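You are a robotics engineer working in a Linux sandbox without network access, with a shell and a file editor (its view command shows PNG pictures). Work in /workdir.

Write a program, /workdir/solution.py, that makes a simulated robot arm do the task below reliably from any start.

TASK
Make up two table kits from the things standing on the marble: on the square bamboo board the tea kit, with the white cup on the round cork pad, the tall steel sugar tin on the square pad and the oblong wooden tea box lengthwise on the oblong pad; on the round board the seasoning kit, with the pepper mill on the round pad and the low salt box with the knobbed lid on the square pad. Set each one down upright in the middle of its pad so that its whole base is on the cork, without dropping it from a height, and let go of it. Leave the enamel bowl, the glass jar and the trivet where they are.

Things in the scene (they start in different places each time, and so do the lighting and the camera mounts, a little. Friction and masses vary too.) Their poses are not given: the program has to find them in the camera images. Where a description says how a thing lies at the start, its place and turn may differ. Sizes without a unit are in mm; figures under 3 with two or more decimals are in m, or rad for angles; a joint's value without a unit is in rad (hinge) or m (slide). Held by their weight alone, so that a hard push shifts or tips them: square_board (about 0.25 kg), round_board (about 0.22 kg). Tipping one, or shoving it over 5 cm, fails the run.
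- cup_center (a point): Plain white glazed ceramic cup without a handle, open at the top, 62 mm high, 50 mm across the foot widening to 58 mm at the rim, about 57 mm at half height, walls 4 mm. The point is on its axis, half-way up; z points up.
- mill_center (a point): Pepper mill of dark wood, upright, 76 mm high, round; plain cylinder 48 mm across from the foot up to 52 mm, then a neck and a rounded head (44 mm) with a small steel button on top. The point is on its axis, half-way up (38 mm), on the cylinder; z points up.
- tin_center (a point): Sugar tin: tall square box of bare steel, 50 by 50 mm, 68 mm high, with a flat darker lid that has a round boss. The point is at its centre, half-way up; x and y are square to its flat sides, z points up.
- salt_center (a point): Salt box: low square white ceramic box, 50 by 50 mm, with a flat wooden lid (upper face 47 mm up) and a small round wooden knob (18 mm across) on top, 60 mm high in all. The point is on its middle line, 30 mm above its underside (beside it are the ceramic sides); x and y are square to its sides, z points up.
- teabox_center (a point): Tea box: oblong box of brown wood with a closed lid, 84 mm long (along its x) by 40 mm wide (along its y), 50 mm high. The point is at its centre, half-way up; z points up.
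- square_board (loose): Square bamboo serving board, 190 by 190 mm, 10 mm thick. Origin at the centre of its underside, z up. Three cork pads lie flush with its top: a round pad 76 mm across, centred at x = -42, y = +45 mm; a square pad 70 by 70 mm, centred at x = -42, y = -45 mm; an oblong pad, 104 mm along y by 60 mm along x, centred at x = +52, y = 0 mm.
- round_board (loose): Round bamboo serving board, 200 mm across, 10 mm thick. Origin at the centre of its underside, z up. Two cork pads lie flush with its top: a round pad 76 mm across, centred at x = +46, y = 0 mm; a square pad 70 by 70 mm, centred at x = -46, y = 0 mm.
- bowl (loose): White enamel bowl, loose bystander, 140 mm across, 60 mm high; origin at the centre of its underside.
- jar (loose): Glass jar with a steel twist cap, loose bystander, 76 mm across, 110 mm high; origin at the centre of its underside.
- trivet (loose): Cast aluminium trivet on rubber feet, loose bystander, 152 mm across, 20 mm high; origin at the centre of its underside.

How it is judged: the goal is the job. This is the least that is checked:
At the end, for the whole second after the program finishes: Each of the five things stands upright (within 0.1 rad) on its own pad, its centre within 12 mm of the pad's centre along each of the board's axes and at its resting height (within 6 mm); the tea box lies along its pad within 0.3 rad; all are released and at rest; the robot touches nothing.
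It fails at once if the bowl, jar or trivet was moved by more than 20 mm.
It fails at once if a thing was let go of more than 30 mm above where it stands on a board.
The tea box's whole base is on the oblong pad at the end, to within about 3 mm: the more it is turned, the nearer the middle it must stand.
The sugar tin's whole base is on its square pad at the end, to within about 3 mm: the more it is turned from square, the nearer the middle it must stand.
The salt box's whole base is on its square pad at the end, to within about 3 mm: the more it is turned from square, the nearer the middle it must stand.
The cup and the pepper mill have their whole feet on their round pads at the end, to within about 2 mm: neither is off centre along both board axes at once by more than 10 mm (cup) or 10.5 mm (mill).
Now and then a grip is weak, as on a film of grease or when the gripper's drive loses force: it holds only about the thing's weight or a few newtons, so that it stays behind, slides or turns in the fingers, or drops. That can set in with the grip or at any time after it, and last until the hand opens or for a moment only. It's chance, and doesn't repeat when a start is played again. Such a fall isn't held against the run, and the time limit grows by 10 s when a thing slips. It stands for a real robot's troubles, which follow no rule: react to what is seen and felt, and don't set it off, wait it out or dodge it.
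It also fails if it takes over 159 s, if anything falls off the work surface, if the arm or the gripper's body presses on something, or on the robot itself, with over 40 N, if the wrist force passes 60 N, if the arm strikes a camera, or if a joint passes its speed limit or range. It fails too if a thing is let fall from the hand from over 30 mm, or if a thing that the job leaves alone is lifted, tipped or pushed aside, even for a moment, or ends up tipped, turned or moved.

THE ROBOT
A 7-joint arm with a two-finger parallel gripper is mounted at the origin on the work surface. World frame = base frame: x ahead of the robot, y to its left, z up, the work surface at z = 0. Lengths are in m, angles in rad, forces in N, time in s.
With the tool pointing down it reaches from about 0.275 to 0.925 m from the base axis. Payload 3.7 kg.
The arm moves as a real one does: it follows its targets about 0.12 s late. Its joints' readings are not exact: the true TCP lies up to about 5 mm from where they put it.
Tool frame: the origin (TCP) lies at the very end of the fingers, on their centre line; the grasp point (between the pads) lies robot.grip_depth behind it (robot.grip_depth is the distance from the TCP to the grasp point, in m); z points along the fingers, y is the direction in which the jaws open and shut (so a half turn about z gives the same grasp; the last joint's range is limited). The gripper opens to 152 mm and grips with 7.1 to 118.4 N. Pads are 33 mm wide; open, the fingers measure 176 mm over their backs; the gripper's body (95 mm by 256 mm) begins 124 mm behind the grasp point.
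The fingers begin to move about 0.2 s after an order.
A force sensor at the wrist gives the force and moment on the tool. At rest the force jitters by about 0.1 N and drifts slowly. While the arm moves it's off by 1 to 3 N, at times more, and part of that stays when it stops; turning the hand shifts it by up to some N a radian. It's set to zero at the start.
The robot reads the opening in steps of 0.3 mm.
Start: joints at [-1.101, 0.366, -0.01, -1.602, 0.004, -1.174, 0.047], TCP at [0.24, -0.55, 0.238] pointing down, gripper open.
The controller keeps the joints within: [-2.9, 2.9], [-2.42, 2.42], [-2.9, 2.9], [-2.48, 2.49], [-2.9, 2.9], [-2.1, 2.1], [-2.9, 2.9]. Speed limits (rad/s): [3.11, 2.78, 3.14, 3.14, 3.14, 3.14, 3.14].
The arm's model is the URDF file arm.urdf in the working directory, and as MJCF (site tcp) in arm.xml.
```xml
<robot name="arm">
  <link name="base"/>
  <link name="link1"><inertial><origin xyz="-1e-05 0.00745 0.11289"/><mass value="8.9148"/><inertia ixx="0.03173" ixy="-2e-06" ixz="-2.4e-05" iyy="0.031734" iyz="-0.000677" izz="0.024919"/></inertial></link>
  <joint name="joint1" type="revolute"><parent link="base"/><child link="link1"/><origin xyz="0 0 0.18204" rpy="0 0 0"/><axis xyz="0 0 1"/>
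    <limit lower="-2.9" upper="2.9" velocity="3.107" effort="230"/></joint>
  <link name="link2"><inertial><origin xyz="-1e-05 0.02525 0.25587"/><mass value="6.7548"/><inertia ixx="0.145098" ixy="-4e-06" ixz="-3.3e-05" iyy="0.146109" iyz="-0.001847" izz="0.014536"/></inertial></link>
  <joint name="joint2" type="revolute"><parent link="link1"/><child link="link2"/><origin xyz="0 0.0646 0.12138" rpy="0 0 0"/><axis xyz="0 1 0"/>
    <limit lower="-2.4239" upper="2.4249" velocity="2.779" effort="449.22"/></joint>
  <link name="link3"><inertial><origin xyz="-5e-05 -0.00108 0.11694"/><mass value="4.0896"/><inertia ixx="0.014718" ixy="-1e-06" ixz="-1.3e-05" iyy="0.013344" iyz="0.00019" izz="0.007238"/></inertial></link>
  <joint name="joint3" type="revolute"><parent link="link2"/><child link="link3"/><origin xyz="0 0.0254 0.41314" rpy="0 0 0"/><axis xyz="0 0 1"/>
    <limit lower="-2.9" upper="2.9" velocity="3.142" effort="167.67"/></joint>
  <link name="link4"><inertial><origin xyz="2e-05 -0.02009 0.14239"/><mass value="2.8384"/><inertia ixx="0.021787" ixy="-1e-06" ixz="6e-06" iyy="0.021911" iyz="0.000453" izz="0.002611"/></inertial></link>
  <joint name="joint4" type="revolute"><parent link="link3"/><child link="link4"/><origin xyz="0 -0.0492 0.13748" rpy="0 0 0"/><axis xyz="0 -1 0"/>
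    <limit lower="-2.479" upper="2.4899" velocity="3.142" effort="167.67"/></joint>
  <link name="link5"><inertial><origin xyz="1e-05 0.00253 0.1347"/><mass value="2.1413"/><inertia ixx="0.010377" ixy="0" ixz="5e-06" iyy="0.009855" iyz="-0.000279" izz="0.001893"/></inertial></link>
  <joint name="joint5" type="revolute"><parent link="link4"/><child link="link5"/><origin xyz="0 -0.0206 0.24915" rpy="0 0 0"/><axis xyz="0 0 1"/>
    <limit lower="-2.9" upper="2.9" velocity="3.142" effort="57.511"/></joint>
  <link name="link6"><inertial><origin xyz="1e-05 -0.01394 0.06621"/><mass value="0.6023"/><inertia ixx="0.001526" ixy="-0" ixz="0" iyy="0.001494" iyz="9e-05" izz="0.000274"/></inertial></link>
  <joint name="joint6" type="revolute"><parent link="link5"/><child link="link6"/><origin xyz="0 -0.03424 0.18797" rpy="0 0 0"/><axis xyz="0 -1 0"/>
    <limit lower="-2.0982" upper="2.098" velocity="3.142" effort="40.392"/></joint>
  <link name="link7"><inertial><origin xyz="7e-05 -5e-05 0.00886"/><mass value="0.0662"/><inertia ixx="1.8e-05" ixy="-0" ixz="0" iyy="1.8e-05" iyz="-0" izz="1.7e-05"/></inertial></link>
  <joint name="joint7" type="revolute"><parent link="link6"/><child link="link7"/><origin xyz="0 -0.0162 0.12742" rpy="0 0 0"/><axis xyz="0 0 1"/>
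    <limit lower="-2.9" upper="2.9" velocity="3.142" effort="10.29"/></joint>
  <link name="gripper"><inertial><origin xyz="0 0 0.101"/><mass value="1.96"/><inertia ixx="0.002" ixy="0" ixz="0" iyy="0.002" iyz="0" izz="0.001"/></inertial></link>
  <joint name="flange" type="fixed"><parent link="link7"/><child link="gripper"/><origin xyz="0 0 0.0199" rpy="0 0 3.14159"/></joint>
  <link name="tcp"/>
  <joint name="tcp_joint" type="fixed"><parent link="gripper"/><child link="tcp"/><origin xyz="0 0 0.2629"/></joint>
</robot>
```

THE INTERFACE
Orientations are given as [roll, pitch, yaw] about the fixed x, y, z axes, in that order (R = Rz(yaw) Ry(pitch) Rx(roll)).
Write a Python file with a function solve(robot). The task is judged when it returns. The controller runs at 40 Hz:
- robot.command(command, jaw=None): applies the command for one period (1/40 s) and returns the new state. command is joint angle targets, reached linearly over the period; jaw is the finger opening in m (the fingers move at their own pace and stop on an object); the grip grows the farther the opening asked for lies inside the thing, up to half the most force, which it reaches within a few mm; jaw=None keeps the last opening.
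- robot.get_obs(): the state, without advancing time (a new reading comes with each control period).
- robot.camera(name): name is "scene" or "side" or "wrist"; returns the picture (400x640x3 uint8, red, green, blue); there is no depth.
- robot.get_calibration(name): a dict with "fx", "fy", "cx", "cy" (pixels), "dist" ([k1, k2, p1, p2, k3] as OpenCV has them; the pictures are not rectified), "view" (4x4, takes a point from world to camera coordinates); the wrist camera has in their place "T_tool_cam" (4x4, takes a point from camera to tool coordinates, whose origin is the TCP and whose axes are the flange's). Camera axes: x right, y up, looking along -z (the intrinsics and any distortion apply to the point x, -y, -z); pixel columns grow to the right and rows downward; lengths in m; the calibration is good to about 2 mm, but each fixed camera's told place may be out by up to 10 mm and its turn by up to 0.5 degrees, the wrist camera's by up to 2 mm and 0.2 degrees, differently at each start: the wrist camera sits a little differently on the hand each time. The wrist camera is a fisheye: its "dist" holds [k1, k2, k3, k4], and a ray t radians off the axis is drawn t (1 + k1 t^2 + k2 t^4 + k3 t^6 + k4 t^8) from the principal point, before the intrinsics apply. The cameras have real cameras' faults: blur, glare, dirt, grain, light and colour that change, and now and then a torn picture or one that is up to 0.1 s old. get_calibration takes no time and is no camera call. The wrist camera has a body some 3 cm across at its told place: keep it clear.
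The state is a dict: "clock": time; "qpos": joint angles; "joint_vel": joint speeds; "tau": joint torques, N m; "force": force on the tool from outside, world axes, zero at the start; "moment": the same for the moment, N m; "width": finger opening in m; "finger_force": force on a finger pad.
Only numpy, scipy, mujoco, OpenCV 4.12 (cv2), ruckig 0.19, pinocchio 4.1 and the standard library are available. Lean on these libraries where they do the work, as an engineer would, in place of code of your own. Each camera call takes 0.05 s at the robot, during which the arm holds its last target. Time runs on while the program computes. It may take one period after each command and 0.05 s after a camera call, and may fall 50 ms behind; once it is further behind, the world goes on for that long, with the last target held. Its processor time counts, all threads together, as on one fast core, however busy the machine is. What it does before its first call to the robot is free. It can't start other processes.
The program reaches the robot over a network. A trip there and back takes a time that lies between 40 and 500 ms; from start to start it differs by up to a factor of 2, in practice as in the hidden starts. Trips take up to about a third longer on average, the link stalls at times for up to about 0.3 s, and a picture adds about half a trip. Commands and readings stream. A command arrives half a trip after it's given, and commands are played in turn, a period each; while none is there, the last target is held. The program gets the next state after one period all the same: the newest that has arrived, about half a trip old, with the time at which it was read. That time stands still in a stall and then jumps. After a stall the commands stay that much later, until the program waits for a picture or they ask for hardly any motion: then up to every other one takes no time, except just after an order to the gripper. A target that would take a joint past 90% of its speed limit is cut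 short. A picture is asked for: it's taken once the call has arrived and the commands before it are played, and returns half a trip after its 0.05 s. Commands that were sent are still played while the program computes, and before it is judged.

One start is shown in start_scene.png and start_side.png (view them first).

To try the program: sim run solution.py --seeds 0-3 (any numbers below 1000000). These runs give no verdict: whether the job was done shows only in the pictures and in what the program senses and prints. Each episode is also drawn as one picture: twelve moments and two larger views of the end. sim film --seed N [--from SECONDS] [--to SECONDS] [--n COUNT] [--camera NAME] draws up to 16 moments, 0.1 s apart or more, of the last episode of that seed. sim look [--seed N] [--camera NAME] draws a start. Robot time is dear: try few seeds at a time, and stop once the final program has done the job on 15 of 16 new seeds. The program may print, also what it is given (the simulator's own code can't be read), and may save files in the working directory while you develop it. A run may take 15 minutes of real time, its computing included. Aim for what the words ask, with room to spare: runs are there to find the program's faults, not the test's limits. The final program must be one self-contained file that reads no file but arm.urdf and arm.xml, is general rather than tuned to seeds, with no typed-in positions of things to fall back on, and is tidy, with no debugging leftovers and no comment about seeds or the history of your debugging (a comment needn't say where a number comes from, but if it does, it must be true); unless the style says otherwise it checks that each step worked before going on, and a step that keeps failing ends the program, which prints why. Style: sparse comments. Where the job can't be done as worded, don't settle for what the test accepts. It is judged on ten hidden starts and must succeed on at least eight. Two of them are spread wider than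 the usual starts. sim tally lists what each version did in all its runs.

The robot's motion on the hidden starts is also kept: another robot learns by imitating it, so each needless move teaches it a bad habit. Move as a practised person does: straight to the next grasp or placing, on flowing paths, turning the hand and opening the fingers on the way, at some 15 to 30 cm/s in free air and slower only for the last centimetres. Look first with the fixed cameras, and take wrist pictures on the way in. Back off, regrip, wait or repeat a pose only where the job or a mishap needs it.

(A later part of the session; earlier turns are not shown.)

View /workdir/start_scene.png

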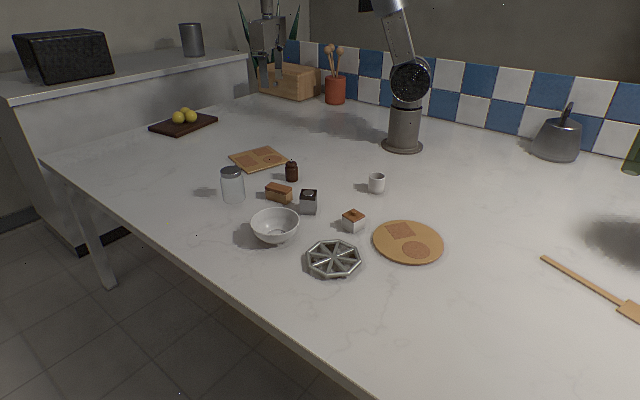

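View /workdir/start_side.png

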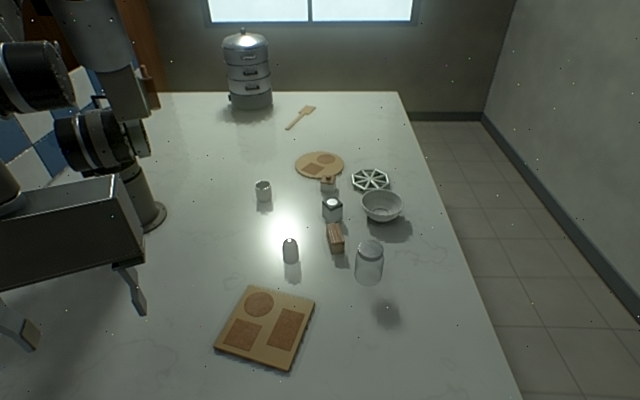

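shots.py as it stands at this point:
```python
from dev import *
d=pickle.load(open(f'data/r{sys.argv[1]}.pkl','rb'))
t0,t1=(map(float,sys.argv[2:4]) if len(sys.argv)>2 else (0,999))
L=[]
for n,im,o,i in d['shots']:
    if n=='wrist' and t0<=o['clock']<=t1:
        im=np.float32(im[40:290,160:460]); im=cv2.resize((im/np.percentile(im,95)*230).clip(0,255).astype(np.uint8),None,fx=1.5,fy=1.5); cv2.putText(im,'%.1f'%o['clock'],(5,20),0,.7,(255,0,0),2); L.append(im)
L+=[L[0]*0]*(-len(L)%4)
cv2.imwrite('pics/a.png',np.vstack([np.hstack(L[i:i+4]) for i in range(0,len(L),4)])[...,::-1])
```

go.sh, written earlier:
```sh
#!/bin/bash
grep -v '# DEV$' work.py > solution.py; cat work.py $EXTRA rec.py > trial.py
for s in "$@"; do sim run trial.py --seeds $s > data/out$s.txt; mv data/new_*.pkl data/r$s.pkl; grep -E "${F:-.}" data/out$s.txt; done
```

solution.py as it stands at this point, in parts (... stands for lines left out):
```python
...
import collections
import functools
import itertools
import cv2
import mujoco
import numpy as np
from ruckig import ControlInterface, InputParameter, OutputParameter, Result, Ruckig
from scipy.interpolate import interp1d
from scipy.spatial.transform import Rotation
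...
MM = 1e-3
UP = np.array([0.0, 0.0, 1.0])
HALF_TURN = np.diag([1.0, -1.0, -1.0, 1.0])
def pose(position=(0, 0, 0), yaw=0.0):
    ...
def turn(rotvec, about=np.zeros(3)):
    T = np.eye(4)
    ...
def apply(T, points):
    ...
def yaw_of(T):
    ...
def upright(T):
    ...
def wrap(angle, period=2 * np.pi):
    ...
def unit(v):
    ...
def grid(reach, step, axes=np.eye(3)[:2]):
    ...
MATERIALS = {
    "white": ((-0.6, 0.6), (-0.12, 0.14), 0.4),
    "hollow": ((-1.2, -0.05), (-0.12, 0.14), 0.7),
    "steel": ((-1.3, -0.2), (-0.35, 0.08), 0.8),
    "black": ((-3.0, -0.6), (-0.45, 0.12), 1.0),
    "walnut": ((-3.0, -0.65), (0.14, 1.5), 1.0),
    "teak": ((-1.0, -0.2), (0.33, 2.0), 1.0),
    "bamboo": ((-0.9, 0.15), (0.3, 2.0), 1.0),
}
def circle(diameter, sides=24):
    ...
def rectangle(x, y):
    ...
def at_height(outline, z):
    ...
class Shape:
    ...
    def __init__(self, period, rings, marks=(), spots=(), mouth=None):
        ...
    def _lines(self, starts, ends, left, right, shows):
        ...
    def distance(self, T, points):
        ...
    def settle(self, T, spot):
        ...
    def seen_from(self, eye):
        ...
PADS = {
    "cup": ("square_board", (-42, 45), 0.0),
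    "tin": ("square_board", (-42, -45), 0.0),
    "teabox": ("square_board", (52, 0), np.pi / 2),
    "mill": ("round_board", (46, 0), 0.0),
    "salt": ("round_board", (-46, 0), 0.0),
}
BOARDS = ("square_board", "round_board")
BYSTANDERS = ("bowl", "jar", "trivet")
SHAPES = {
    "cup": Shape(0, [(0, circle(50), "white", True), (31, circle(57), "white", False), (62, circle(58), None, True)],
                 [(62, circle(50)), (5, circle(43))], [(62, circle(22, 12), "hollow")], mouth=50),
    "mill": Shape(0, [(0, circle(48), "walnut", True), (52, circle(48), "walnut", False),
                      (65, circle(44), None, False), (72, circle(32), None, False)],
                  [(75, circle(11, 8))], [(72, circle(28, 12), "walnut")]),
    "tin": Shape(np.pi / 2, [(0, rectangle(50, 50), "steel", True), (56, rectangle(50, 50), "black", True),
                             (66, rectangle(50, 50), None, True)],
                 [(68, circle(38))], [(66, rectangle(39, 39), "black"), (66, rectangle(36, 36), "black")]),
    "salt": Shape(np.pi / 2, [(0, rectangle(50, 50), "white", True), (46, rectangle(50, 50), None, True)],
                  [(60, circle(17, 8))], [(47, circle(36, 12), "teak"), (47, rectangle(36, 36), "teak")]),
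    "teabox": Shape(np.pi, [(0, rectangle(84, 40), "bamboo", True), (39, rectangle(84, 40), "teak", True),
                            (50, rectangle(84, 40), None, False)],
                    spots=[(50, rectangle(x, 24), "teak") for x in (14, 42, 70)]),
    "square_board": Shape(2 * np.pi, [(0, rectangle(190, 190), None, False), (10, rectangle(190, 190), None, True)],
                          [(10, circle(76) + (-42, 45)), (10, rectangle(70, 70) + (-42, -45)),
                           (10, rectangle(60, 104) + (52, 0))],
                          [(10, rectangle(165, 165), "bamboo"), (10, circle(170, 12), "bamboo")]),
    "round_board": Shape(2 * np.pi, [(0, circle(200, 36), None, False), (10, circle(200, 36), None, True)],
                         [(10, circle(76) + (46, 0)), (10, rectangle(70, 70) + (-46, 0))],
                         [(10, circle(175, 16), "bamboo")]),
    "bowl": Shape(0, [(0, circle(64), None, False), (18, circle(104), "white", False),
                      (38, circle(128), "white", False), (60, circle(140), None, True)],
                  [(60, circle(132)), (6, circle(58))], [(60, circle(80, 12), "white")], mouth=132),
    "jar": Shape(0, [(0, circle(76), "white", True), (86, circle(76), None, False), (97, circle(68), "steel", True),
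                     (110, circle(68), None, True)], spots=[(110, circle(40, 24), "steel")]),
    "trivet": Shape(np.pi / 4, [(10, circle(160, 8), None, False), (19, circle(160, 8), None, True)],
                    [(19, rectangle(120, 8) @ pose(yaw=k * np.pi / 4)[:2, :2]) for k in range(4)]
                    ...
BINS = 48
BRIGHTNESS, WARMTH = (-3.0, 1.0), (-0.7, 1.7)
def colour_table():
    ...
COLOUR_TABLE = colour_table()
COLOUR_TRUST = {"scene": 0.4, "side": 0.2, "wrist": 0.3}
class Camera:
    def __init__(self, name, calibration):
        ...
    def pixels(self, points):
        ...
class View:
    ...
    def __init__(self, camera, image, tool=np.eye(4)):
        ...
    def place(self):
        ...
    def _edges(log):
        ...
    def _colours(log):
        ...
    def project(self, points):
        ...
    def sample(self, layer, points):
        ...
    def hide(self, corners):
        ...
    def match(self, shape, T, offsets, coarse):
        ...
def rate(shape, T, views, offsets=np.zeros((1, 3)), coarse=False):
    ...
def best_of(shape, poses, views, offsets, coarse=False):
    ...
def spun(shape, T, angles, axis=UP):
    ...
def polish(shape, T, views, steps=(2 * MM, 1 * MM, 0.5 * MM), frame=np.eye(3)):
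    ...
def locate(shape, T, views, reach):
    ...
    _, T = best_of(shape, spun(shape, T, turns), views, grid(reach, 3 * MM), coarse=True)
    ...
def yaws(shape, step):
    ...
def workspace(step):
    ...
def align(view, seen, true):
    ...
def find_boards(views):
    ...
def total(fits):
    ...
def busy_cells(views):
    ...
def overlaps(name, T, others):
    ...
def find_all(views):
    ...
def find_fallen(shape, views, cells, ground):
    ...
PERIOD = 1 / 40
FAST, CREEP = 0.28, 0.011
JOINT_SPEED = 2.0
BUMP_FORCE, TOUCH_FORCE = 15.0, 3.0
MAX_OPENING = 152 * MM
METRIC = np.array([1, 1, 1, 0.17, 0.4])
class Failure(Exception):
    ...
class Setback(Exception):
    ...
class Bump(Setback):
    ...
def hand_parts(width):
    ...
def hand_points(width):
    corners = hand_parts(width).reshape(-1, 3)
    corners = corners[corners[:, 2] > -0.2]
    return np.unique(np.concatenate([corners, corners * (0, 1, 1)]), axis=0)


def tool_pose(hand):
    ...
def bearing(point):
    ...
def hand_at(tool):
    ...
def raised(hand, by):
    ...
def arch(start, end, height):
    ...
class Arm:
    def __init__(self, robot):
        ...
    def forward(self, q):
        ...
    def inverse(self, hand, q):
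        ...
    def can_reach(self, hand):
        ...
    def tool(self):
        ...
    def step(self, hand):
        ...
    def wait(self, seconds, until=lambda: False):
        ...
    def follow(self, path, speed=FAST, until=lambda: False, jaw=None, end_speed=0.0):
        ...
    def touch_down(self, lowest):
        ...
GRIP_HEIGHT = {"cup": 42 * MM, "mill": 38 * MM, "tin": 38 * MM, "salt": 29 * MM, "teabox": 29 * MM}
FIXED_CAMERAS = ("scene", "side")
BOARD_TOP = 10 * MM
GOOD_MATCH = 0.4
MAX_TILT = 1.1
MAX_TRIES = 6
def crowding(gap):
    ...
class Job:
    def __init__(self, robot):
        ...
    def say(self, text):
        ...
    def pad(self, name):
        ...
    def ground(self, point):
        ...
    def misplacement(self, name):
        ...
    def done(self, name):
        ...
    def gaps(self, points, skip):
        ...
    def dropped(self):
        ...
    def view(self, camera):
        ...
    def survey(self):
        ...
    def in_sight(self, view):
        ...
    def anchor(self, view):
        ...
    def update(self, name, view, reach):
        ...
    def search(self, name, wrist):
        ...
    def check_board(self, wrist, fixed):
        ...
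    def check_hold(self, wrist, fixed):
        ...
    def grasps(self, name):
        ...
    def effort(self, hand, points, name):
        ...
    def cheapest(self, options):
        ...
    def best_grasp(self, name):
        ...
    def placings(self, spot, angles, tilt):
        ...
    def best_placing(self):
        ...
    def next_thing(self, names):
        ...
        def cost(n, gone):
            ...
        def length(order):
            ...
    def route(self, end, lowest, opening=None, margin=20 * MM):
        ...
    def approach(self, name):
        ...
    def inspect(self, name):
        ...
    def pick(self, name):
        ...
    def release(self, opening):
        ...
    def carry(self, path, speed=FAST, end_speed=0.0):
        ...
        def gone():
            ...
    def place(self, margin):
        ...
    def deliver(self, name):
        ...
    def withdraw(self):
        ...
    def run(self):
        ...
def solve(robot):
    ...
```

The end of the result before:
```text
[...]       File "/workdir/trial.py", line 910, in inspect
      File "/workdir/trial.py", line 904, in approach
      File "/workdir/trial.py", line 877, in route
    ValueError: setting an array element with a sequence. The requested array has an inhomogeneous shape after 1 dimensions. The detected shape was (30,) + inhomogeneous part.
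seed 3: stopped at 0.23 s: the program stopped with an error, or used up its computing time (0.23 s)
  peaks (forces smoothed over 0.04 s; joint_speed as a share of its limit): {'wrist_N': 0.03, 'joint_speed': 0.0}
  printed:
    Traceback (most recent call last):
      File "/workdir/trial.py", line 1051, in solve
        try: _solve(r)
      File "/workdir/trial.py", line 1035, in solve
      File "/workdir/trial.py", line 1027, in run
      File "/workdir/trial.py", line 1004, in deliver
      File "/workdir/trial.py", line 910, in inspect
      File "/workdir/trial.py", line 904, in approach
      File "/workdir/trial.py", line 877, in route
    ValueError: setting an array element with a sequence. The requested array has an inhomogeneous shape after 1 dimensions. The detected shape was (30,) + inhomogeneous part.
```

```bash
cd /workdir; python3 - <<'E'
s=open('work.py').read()
s=s.replace("    return np.unique(np.concatenate([corners, corners * (0, 1, 1)]), axis=0)","    return np.concatenate([corners, corners[corners[:, 0] > 0] * (0, 1, 1)])")
open('work.py','w').write(s)
E
grep -E '^(def|class) ' work.py | cut -d'(' -f1 | sort | uniq -d; ./go.sh 1
```

```text
seed 1: stopped at 84.73 s: the program stopped with an error, or used up its computing time (84.73 s, 20.4 s of it while the program computed)
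  peaks (forces smoothed over 0.04 s; joint_speed as a share of its limit): {'wrist_N': 46.99, 'joint_speed': 0.53}
  printed:
    Traceback (most recent call last):
      File "/workdir/trial.py", line 1052, in solve
        finally: _pk.dump(r.d,open('data/new_%d.pkl'%(_t.time()*1000),'wb'))
                 ~~~~~~~~^^^^^^^^^^^^^^^^^^^^^^^^^^^^^^^^^^^^^^^^^^^^^^^^^^^
    OSError: [Errno 27] File too large
      0.2 s     route 0.142 0.238 short 0.000
      4.2 s     trivet 0.52 0.52 [-1.3 -2.9]
      4.2 s     cup 0.30 0.44 [-3. -9.]
      4.2 s     pick cup [ 0.598 -0.21   0.031 -1.159 -0.   ] open 0.082 gap 0.030
      4.2 s     route 0.117 0.117 short 0.000
      5.6 s     route 0.090 0.090 short 0.000
      7.6 s     square_board 0.62 0.84 [-3.  -6.5]
      7.6 s     hold 0.31 0.35 [-1.2  2.8 -3. ] 0.15 w 0.0555 ff 59
      7.6 s     route 0.072 0.072 short 0.000
      8.9 s     contact True -0.3 [ 0.337 -0.243  0.04  -1.159 -0.   ]
      9.3 s     square_board 0.78 0.78 [0.4 0. ]
      9.3 s     cup 0.35 0.35 [0.3 0.3]
      9.3 s  cup: it is not where it was set down
      9.3 s     route 0.140 0.140 short 0.000
     10.7 s     square_board 0.86 0.86 [ 0.  -1.1]
     11.0 s     search cup 0.53 [ 0.338 -0.242  0.01 ] [0. 0. 1.] [1. 0. 0.]
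     11.0 s     cup 0.70 0.69 [ 0.4 -1. ]
     11.0 s  cup: on its pad, off by 1.1, 0.6 mm and 0.00 rad
     11.0 s     route 0.118 0.140 short 0.000
     13.6 s     teabox 0.77 0.87 [-4.5 -6. ]
     13.6 s     mill 0.48 0.79 [-7. -7.]
     13.6 s     tin 0.62 0.69 [-4.5 -4. ]
     13.6 s     pick tin [ 0.568  0.01   0.026 -1.592 -0.   ] open 0.074 gap 0.028
     13.6 s     route 0.093 0.093 short 0.000
     14.9 s     route 0.086 0.122 short 0.000
     15.8 s  tin: it slipped out of the fingers
     15.8 s     route 0.140 0.140 short 0.000
     17.1 s     teabox 0.90 0.90 [1. 0.]
     17.1 s     mill 0.81 0.81 [2.5 0. ]
     17.3 s     search tin 0.67 [0.564 0.011 0.   ] [0. 0. 1.] [ 1.   -0.02  0.  ]
     17.3 s     tin 0.79 0.78 [ 0.3 -0.3]
     17.3 s     pick tin [ 0.564  0.01   0.026 -1.622 -0.   ] open 0.074 gap 0.025
     17.3 s     route 0.140 0.140 short 0.000
     19.8 s     route 0.086 0.122 short 0.000
     22.5 s     square_board 0.70 0.70 [-3.3 -2.1]
     22.5 s     hold 0.51 0.54 [-0.9  1.9 -0.6] 0.03 w 0.0497 ff 59
     22.5 s     route 0.068 0.068 short 0.000
     23.7 s     contact True -0.0 [ 0.373 -0.327  0.036 -1.12  -0.   ]
     24.2 s     square_board 0.67 0.67 [0.7 0.7]
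     24.2 s     tin 0.44 0.56 [ 4.5 -6. ]
     24.2 s  tin: on its pad, off by 0.2, -7.9 mm and 0.00 rad
     24.2 s     route 0.100 0.100 short 0.000
     26.5 s     trivet 0.44 0.51 [ 7.5 -2.5]
     26.5 s     teabox 0.76 0.76 [-2.9 -0.1]
     26.5 s     pick teabox [ 0.628 -0.11   0.018 -0.699 -0.   ] open 0.108 gap 0.071
     26.5 s     route 0.075 0.075 short 0.000
     27.7 s     route 0.077 0.077 short 0.000
     29.8 s     square_board 0.72 0.72 [-0.4  0.1]
     29.8 s     hold 0.40 0.55 [ 12.2   5.9 -39.7] 0.10 w 0.0838 ff 59
     29.8 s  teabox: it has shifted in the fingers
     29.8 s     route 0.059 0.076 short 0.000
     35.1 s     contact True -39.2 [ 0.43  -0.25   0.068  0.463  0.097]
     35.5 s     route 0.140 0.140 short 0.000
     37.0 s     mill 0.74 0.82 [-7.5 -3. ]
     37.3 s     search teabox 0.66 [ 0.428 -0.25   0.01 ] [0. 0. 1.] [-0.42  0.91  0.  ]
     37.3 s     search cup 0.35 [ 0.335 -0.242  0.01 ] [0. 0. 1.] [1. 0. 0.]
     37.3 s     teabox 0.77 0.77 [0.4 0. ]
     37.3 s     pick teabox [ 0.428 -0.25   0.028  0.46  -0.   ] open 0.108 gap 0.017
     37.3 s     route 0.140 0.140 short 0.000
     41.4 s     route 0.078 0.078 short 0.000
     42.6 s     square_board 0.72 0.72 [ 1. -1.]
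     42.6 s     hold 0.41 0.64 [ 10.    5.  -43.5] 1.38 w 0.0838 ff 59
     42.6 s  teabox: it has shifted in the fingers
     42.6 s     route 0.060 0.084 short 0.000
     45.5 s     contact True 8.2 [ 0.567 -0.184  0.058  0.594  0.19 ]
     45.8 s     route 0.140 0.140 short 0.000
     47.3 s     trivet 0.56 0.54 [-3.3 -2.9]
     47.6 s     search teabox 0.61 [ 0.55  -0.199  0.02 ] [-0.87 -0.49  0.  ] [ 0.49 -0.87 -0.  ]
     47.6 s     route 0.095 0.140 short 0.000
     50.8 s     teabox 0.00 0.04 [-3.3 -3.3]
     50.9 s     teabox 0.00 0.04 [-3.3 -3.3]
     51.2 s     search teabox 0.54 [ 0.549 -0.198  0.02 ] [-0.87 -0.5   0.  ] [ 0.5  -0.87 -0.  ]
     51.2 s     route 0.095 0.095 short 0.000
     53.2 s     teabox 0.00 0.06 [18.   1.5]
     53.4 s     teabox 0.00 0.04 [-3.3 -3.3]
     53.6 s     search teabox 0.54 [ 0.551 -0.198  0.02 ] [-0.88 -0.48  0.  ] [ 0.48 -0.88 -0.  ]
     53.6 s     route 0.095 0.095 short 0.000
     55.6 s     teabox 0.00 0.05 [-3.3 -3.3]
     55.7 s     teabox 0.00 0.04 [-3.3 -3.3]
     56.0 s     search teabox 0.54 [ 0.551 -0.199  0.02 ] [-0.89 -0.47  0.  ] [ 0.47 -0.89 -0.  ]
     56.0 s  teabox: it cannot be made out from above
     56.0 s     route 0.095 0.095 short 0.000
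     58.0 s     teabox 0.00 0.04 [-3.3 -3.3]
     58.1 s     teabox 0.00 0.04 [-3.3 -3.3]
     58.4 s     search teabox 0.53 [ 0.551 -0.199  0.02 ] [-0.89 -0.47  0.  ] [ 0.47 -0.89 -0.  ]
     58.4 s     route 0.095 0.095 short 0.000
     60.4 s     teabox 0.00 0.06 [17.5 -2.5]
     60.5 s     teabox 0.00 0.04 [-3.3 -3.3]
     60.8 s     search teabox 0.53 [ 0.551 -0.199  0.02 ] [-0.89 -0.47  0.  ] [ 0.47 -0.89 -0.  ]
     60.8 s     route 0.095 0.095 short 0.000
     62.8 s     teabox 0.00 0.04 [-3.3 -3.3]
     62.9 s     teabox 0.00 0.04 [-3.3 -3.3]
     63.2 s     search teabox 0.53 [ 0.551 -0.199  0.02 ] [-0.89 -0.47  0.  ] [ 0.47 -0.89 -0.  ]
     63.2 s     route 0.095 0.095 short 0.000
     65.2 s     teabox 0.00 0.03 [-3.3 -3.3]
     65.3 s     teabox 0.00 0.04 [-3.3 -3.3]
     65.6 s     search teabox 0.53 [ 0.551 -0.198  0.02 ] [-0.88 -0.48  0.  ] [ 0.48 -0.88 -0.  ]
     65.6 s  teabox: it cannot be made out from above
     65.6 s     route 0.095 0.095 short 0.000
     67.6 s     teabox 0.00 0.04 [-3.3 -3.3]
     67.8 s     teabox 0.00 0.05 [ 23.4 -11. ]
     68.0 s     search teabox 0.54 [ 0.551 -0.199  0.02 ] [-0.89 -0.47  0.  ] [ 0.47 -0.89 -0.  ]
     68.0 s     route 0.095 0.095 short 0.000
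     70.0 s     teabox 0.00 0.04 [-3.3 -3.3]
     70.2 s     teabox 0.00 0.03 [-3.3 -3.3]
     70.5 s     search teabox 0.54 [ 0.551 -0.199  0.02 ] [-0.89 -0.47  0.  ] [ 0.47 -0.89 -0.  ]
     70.5 s     route 0.095 0.095 short 0.000
     72.4 s     teabox 0.00 0.05 [-3.3 -3.3]
     72.6 s     teabox 0.00 0.04 [-3.3 -3.3]
     72.8 s     search teabox 0.53 [ 0.551 -0.199  0.02 ] [-0.88 -0.48  0.  ] [ 0.48 -0.88 -0.  ]
     72.8 s     route 0.095 0.095 short 0.000
     74.7 s     teabox 0.00 0.04 [-3.3 -3.3]
     74.8 s     teabox 0.00 0.04 [-3.3 -3.3]
     75.1 s     search teabox 0.54 [ 0.551 -0.199  0.02 ] [-0.89 -0.47  0.  ] [ 0.47 -0.89 -0.  ]
     75.1 s  teabox: it cannot be made out from above
     75.1 s     route 0.095 0.095 short 0.000
     77.0 s     teabox 0.00 0.04 [-3.3 -3.3]
     77.1 s     teabox 0.00 0.06 [ 24.3 -13.6]
     77.4 s     search teabox 0.54 [ 0.551 -0.199  0.02 ] [-0.89 -0.47  0.  ] [ 0.47 -0.89 -0.  ]
     77.4 s     route 0.095 0.095 short 0.000
     79.4 s     teabox 0.00 0.05 [-3.3 -3.3]
     79.5 s     teabox 0.00 0.04 [-3.3 -3.3]
     79.8 s     search teabox 0.54 [ 0.551 -0.199  0.02 ] [-0.88 -0.48  0.  ] [ 0.48 -0.88 -0.  ]
     79.8 s     route 0.095 0.095 short 0.000
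     81.8 s     teabox 0.00 0.03 [-3.3 -3.3]
     81.9 s     teabox 0.00 0.03 [-3.3 -3.3]
     82.2 s     search teabox 0.53 [ 0.551 -0.199  0.02 ] [-0.89 -0.47  0.  ] [ 0.47 -0.89 -0.  ]
     82.2 s     route 0.095 0.095 short 0.000
     84.3 s     teabox 0.00 0.03 [-3.3 -3.3]
     84.4 s     teabox 0.00 0.04 [-3.3 -3.3]
     84.7 s     search teabox 0.53 [ 0.551 -0.199  0.02 ] [-0.89 -0.47  0.  ] [ 0.47 -0.89 -0.  ]
     84.7 s  teabox: it cannot be made out from above
     84.7 s  stopping: teabox: it cannot be made out from above, after 6 tries
seed 1 drawn, picture: /workdir/pics/film_12_1.png
1 run
```

```bash
cd /workdir; ls -la data/r1.pkl; python3 - <<'E'
import pickle
U=pickle._Unpickler(open('data/r1.pkl','rb'))
try: U.load()
except Exception as e: print(repr(e))
shots=[x for st in U.metastack+[U.stack] for x in st if isinstance(x,tuple) and len(x)==4 and x[0] in('wrist','scene','side')]
cal=[x for st in U.metastack for x in st if isinstance(x,dict) and 'wrist' in x][0]
print(len(shots)); pickle.dump({'cal':cal,'shots':shots,'log':[(None,None,shots[0][2])]},open('data/r1.pkl','wb'))
E
python3 shots.py 1 0 51
```

View /workdir/pics/a.png

View /workdir/pics/film_12_1.png

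```text
-rw-r--r-- 1 agent agent 67108864 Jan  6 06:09 data/r1.pkl
EOFError()
0
Traceback (most recent call last):
  File "<stdin>", line 7, in <module>
IndexError: list index out of range
Traceback (most recent call last):
  File "/workdir/shots.py", line 2, in <module>
    d=pickle.load(open(f'data/r{sys.argv[1]}.pkl','rb'))
_pickle.UnpicklingError: pickle data was truncated
```

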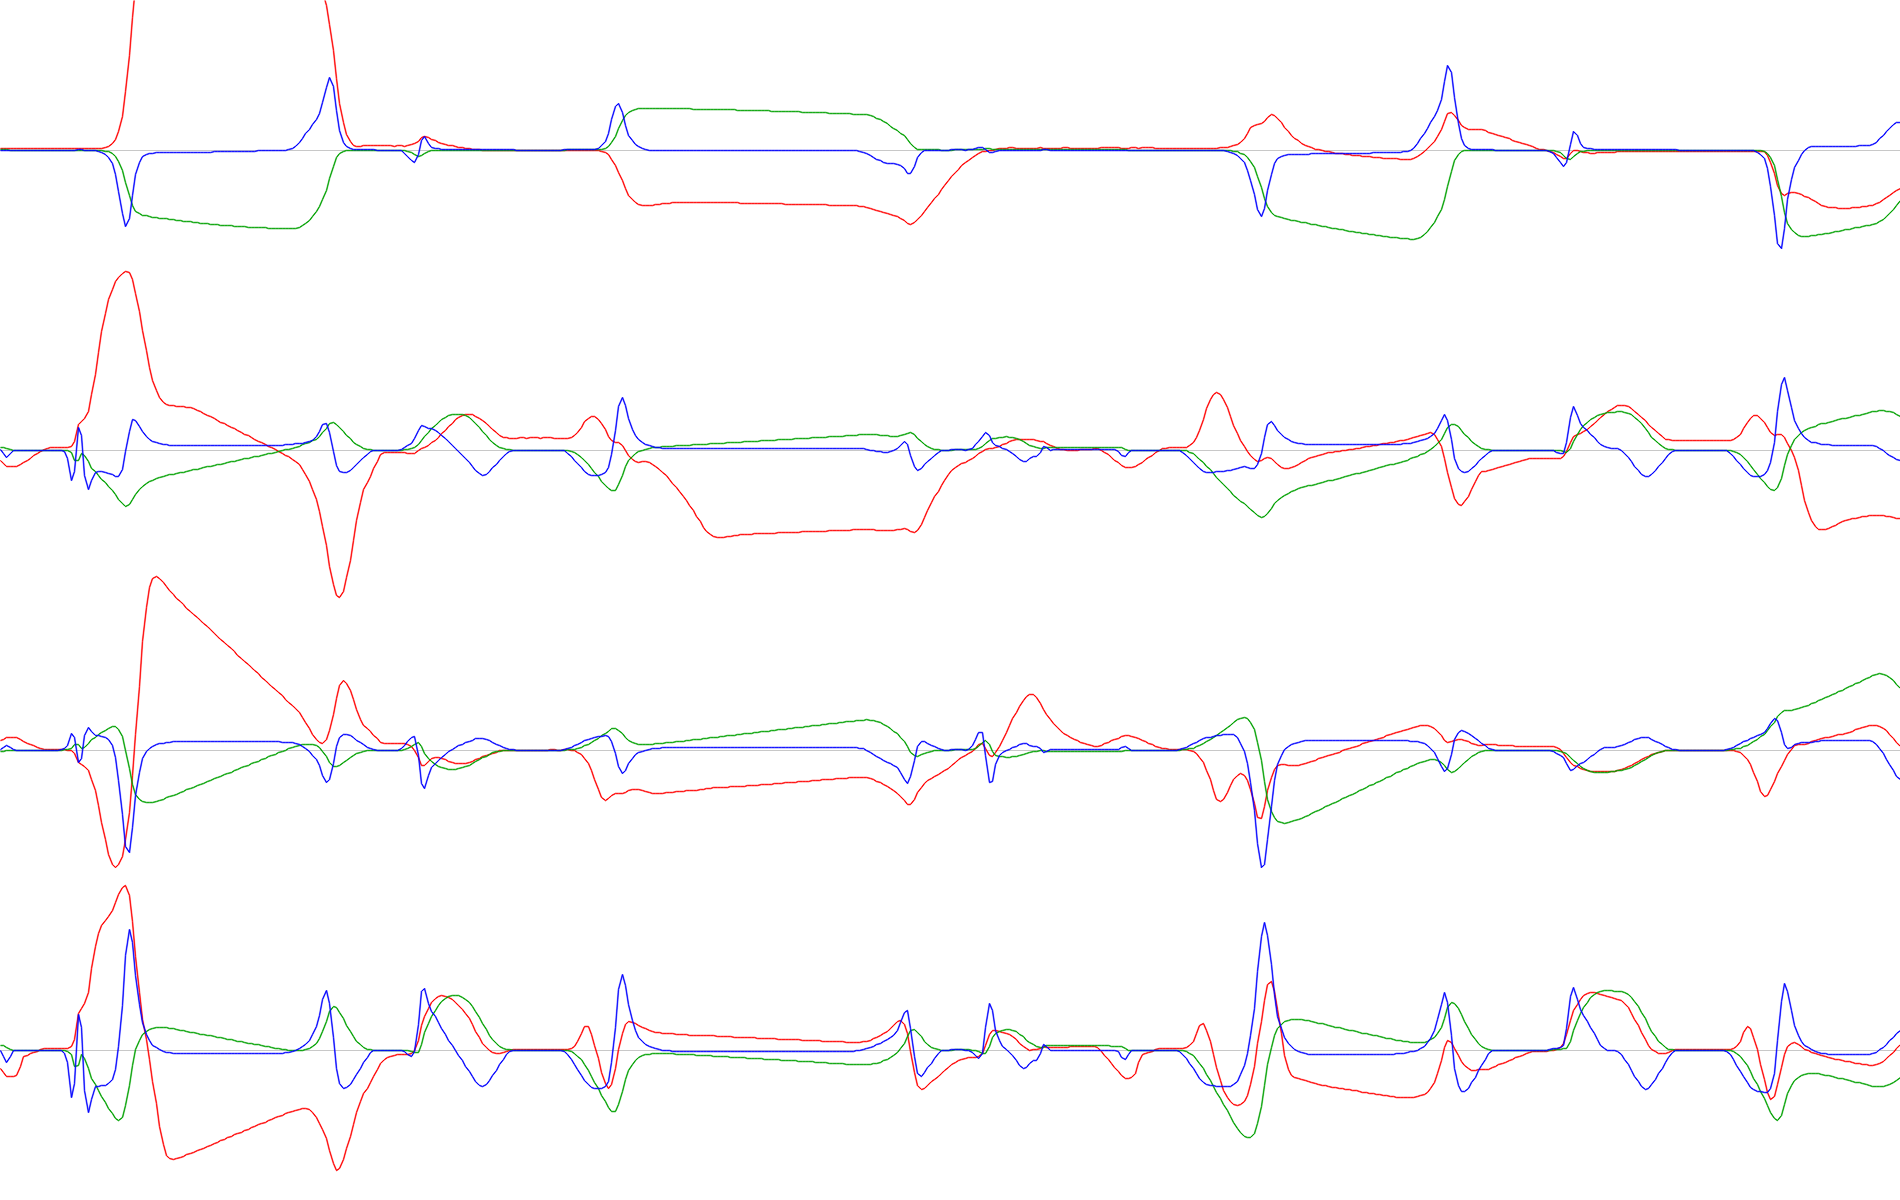

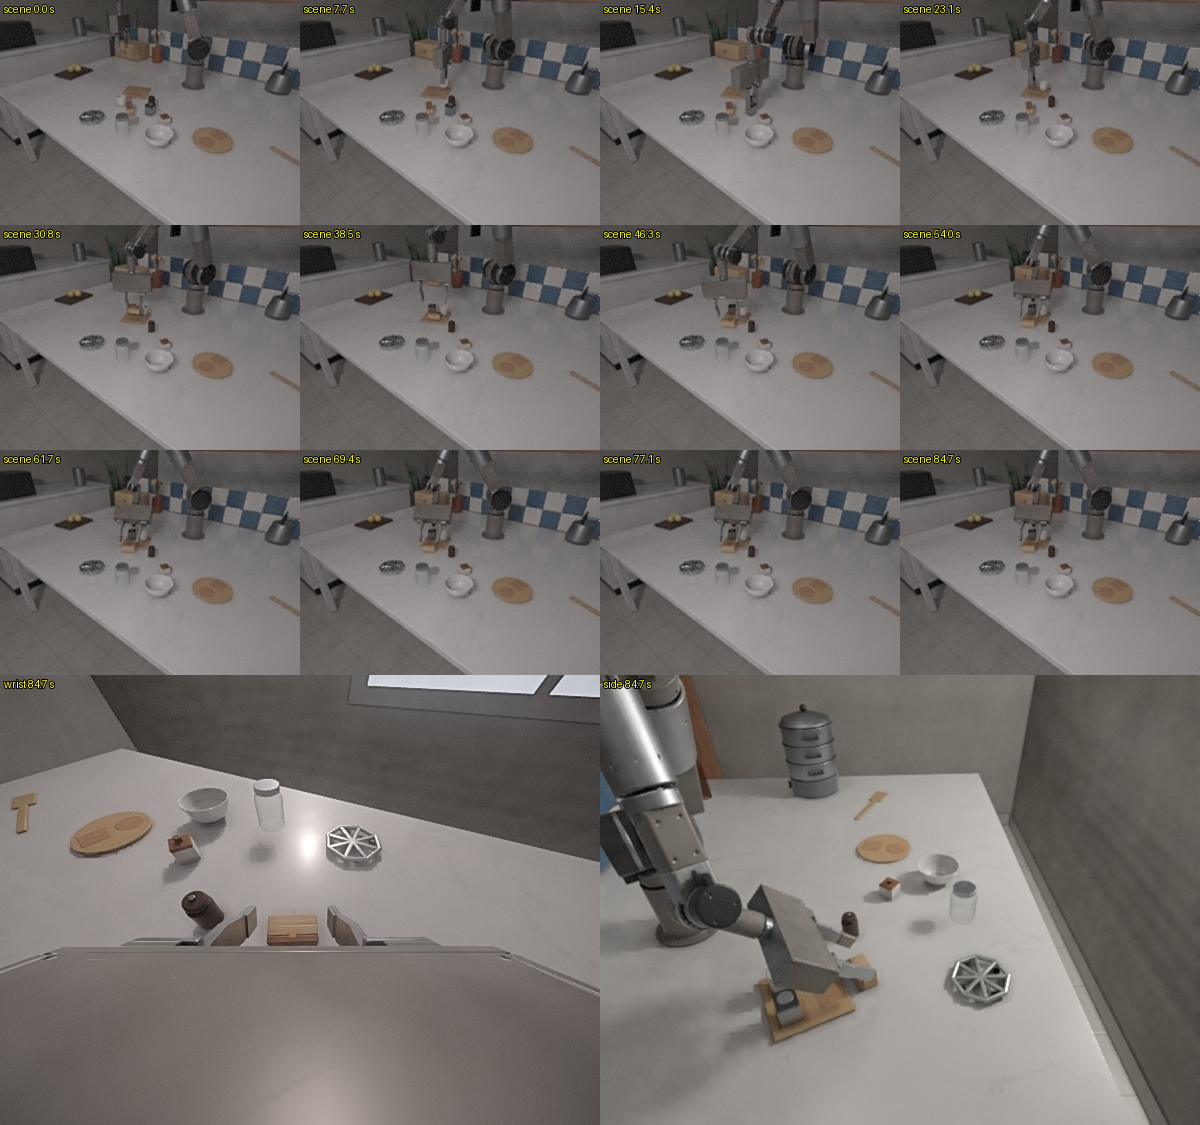

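```bash
cd /workdir; python3 - <<'E'
import pickle
U=pickle._Unpickler(open('data/r1.pkl','rb'))
try: U.load()
except Exception as e: print(repr(e))
allx=[x for st in U.metastack+[U.stack] for x in st]+list(U.memo.values())
print([[type(x).__name__ for x in st][:6] for st in U.metastack+[U.stack]])
shots={id(x):x for x in allx if isinstance(x,tuple) and len(x)==4 and isinstance(x[0],str)}
shots=sorted(shots.values(),key=lambda x:x[2]['clock']); print(len(shots))
cal=[x for x in allx if isinstance(x,dict) and 'wrist' in x][0]
if shots: pickle.dump({'cal':cal,'shots':shots,'log':[(None,None,shots[0][2])]},open('data/r1a.pkl','wb'))
E
python3 shots.py 1a 0 51
```

```text
EOFError()
[['dict'], ['str', 'dict', 'str', 'list', 'str', 'list'], ['tuple', 'tuple', 'tuple', 'tuple', 'tuple', 'tuple']]
87
```

View /workdir/pics/a.png

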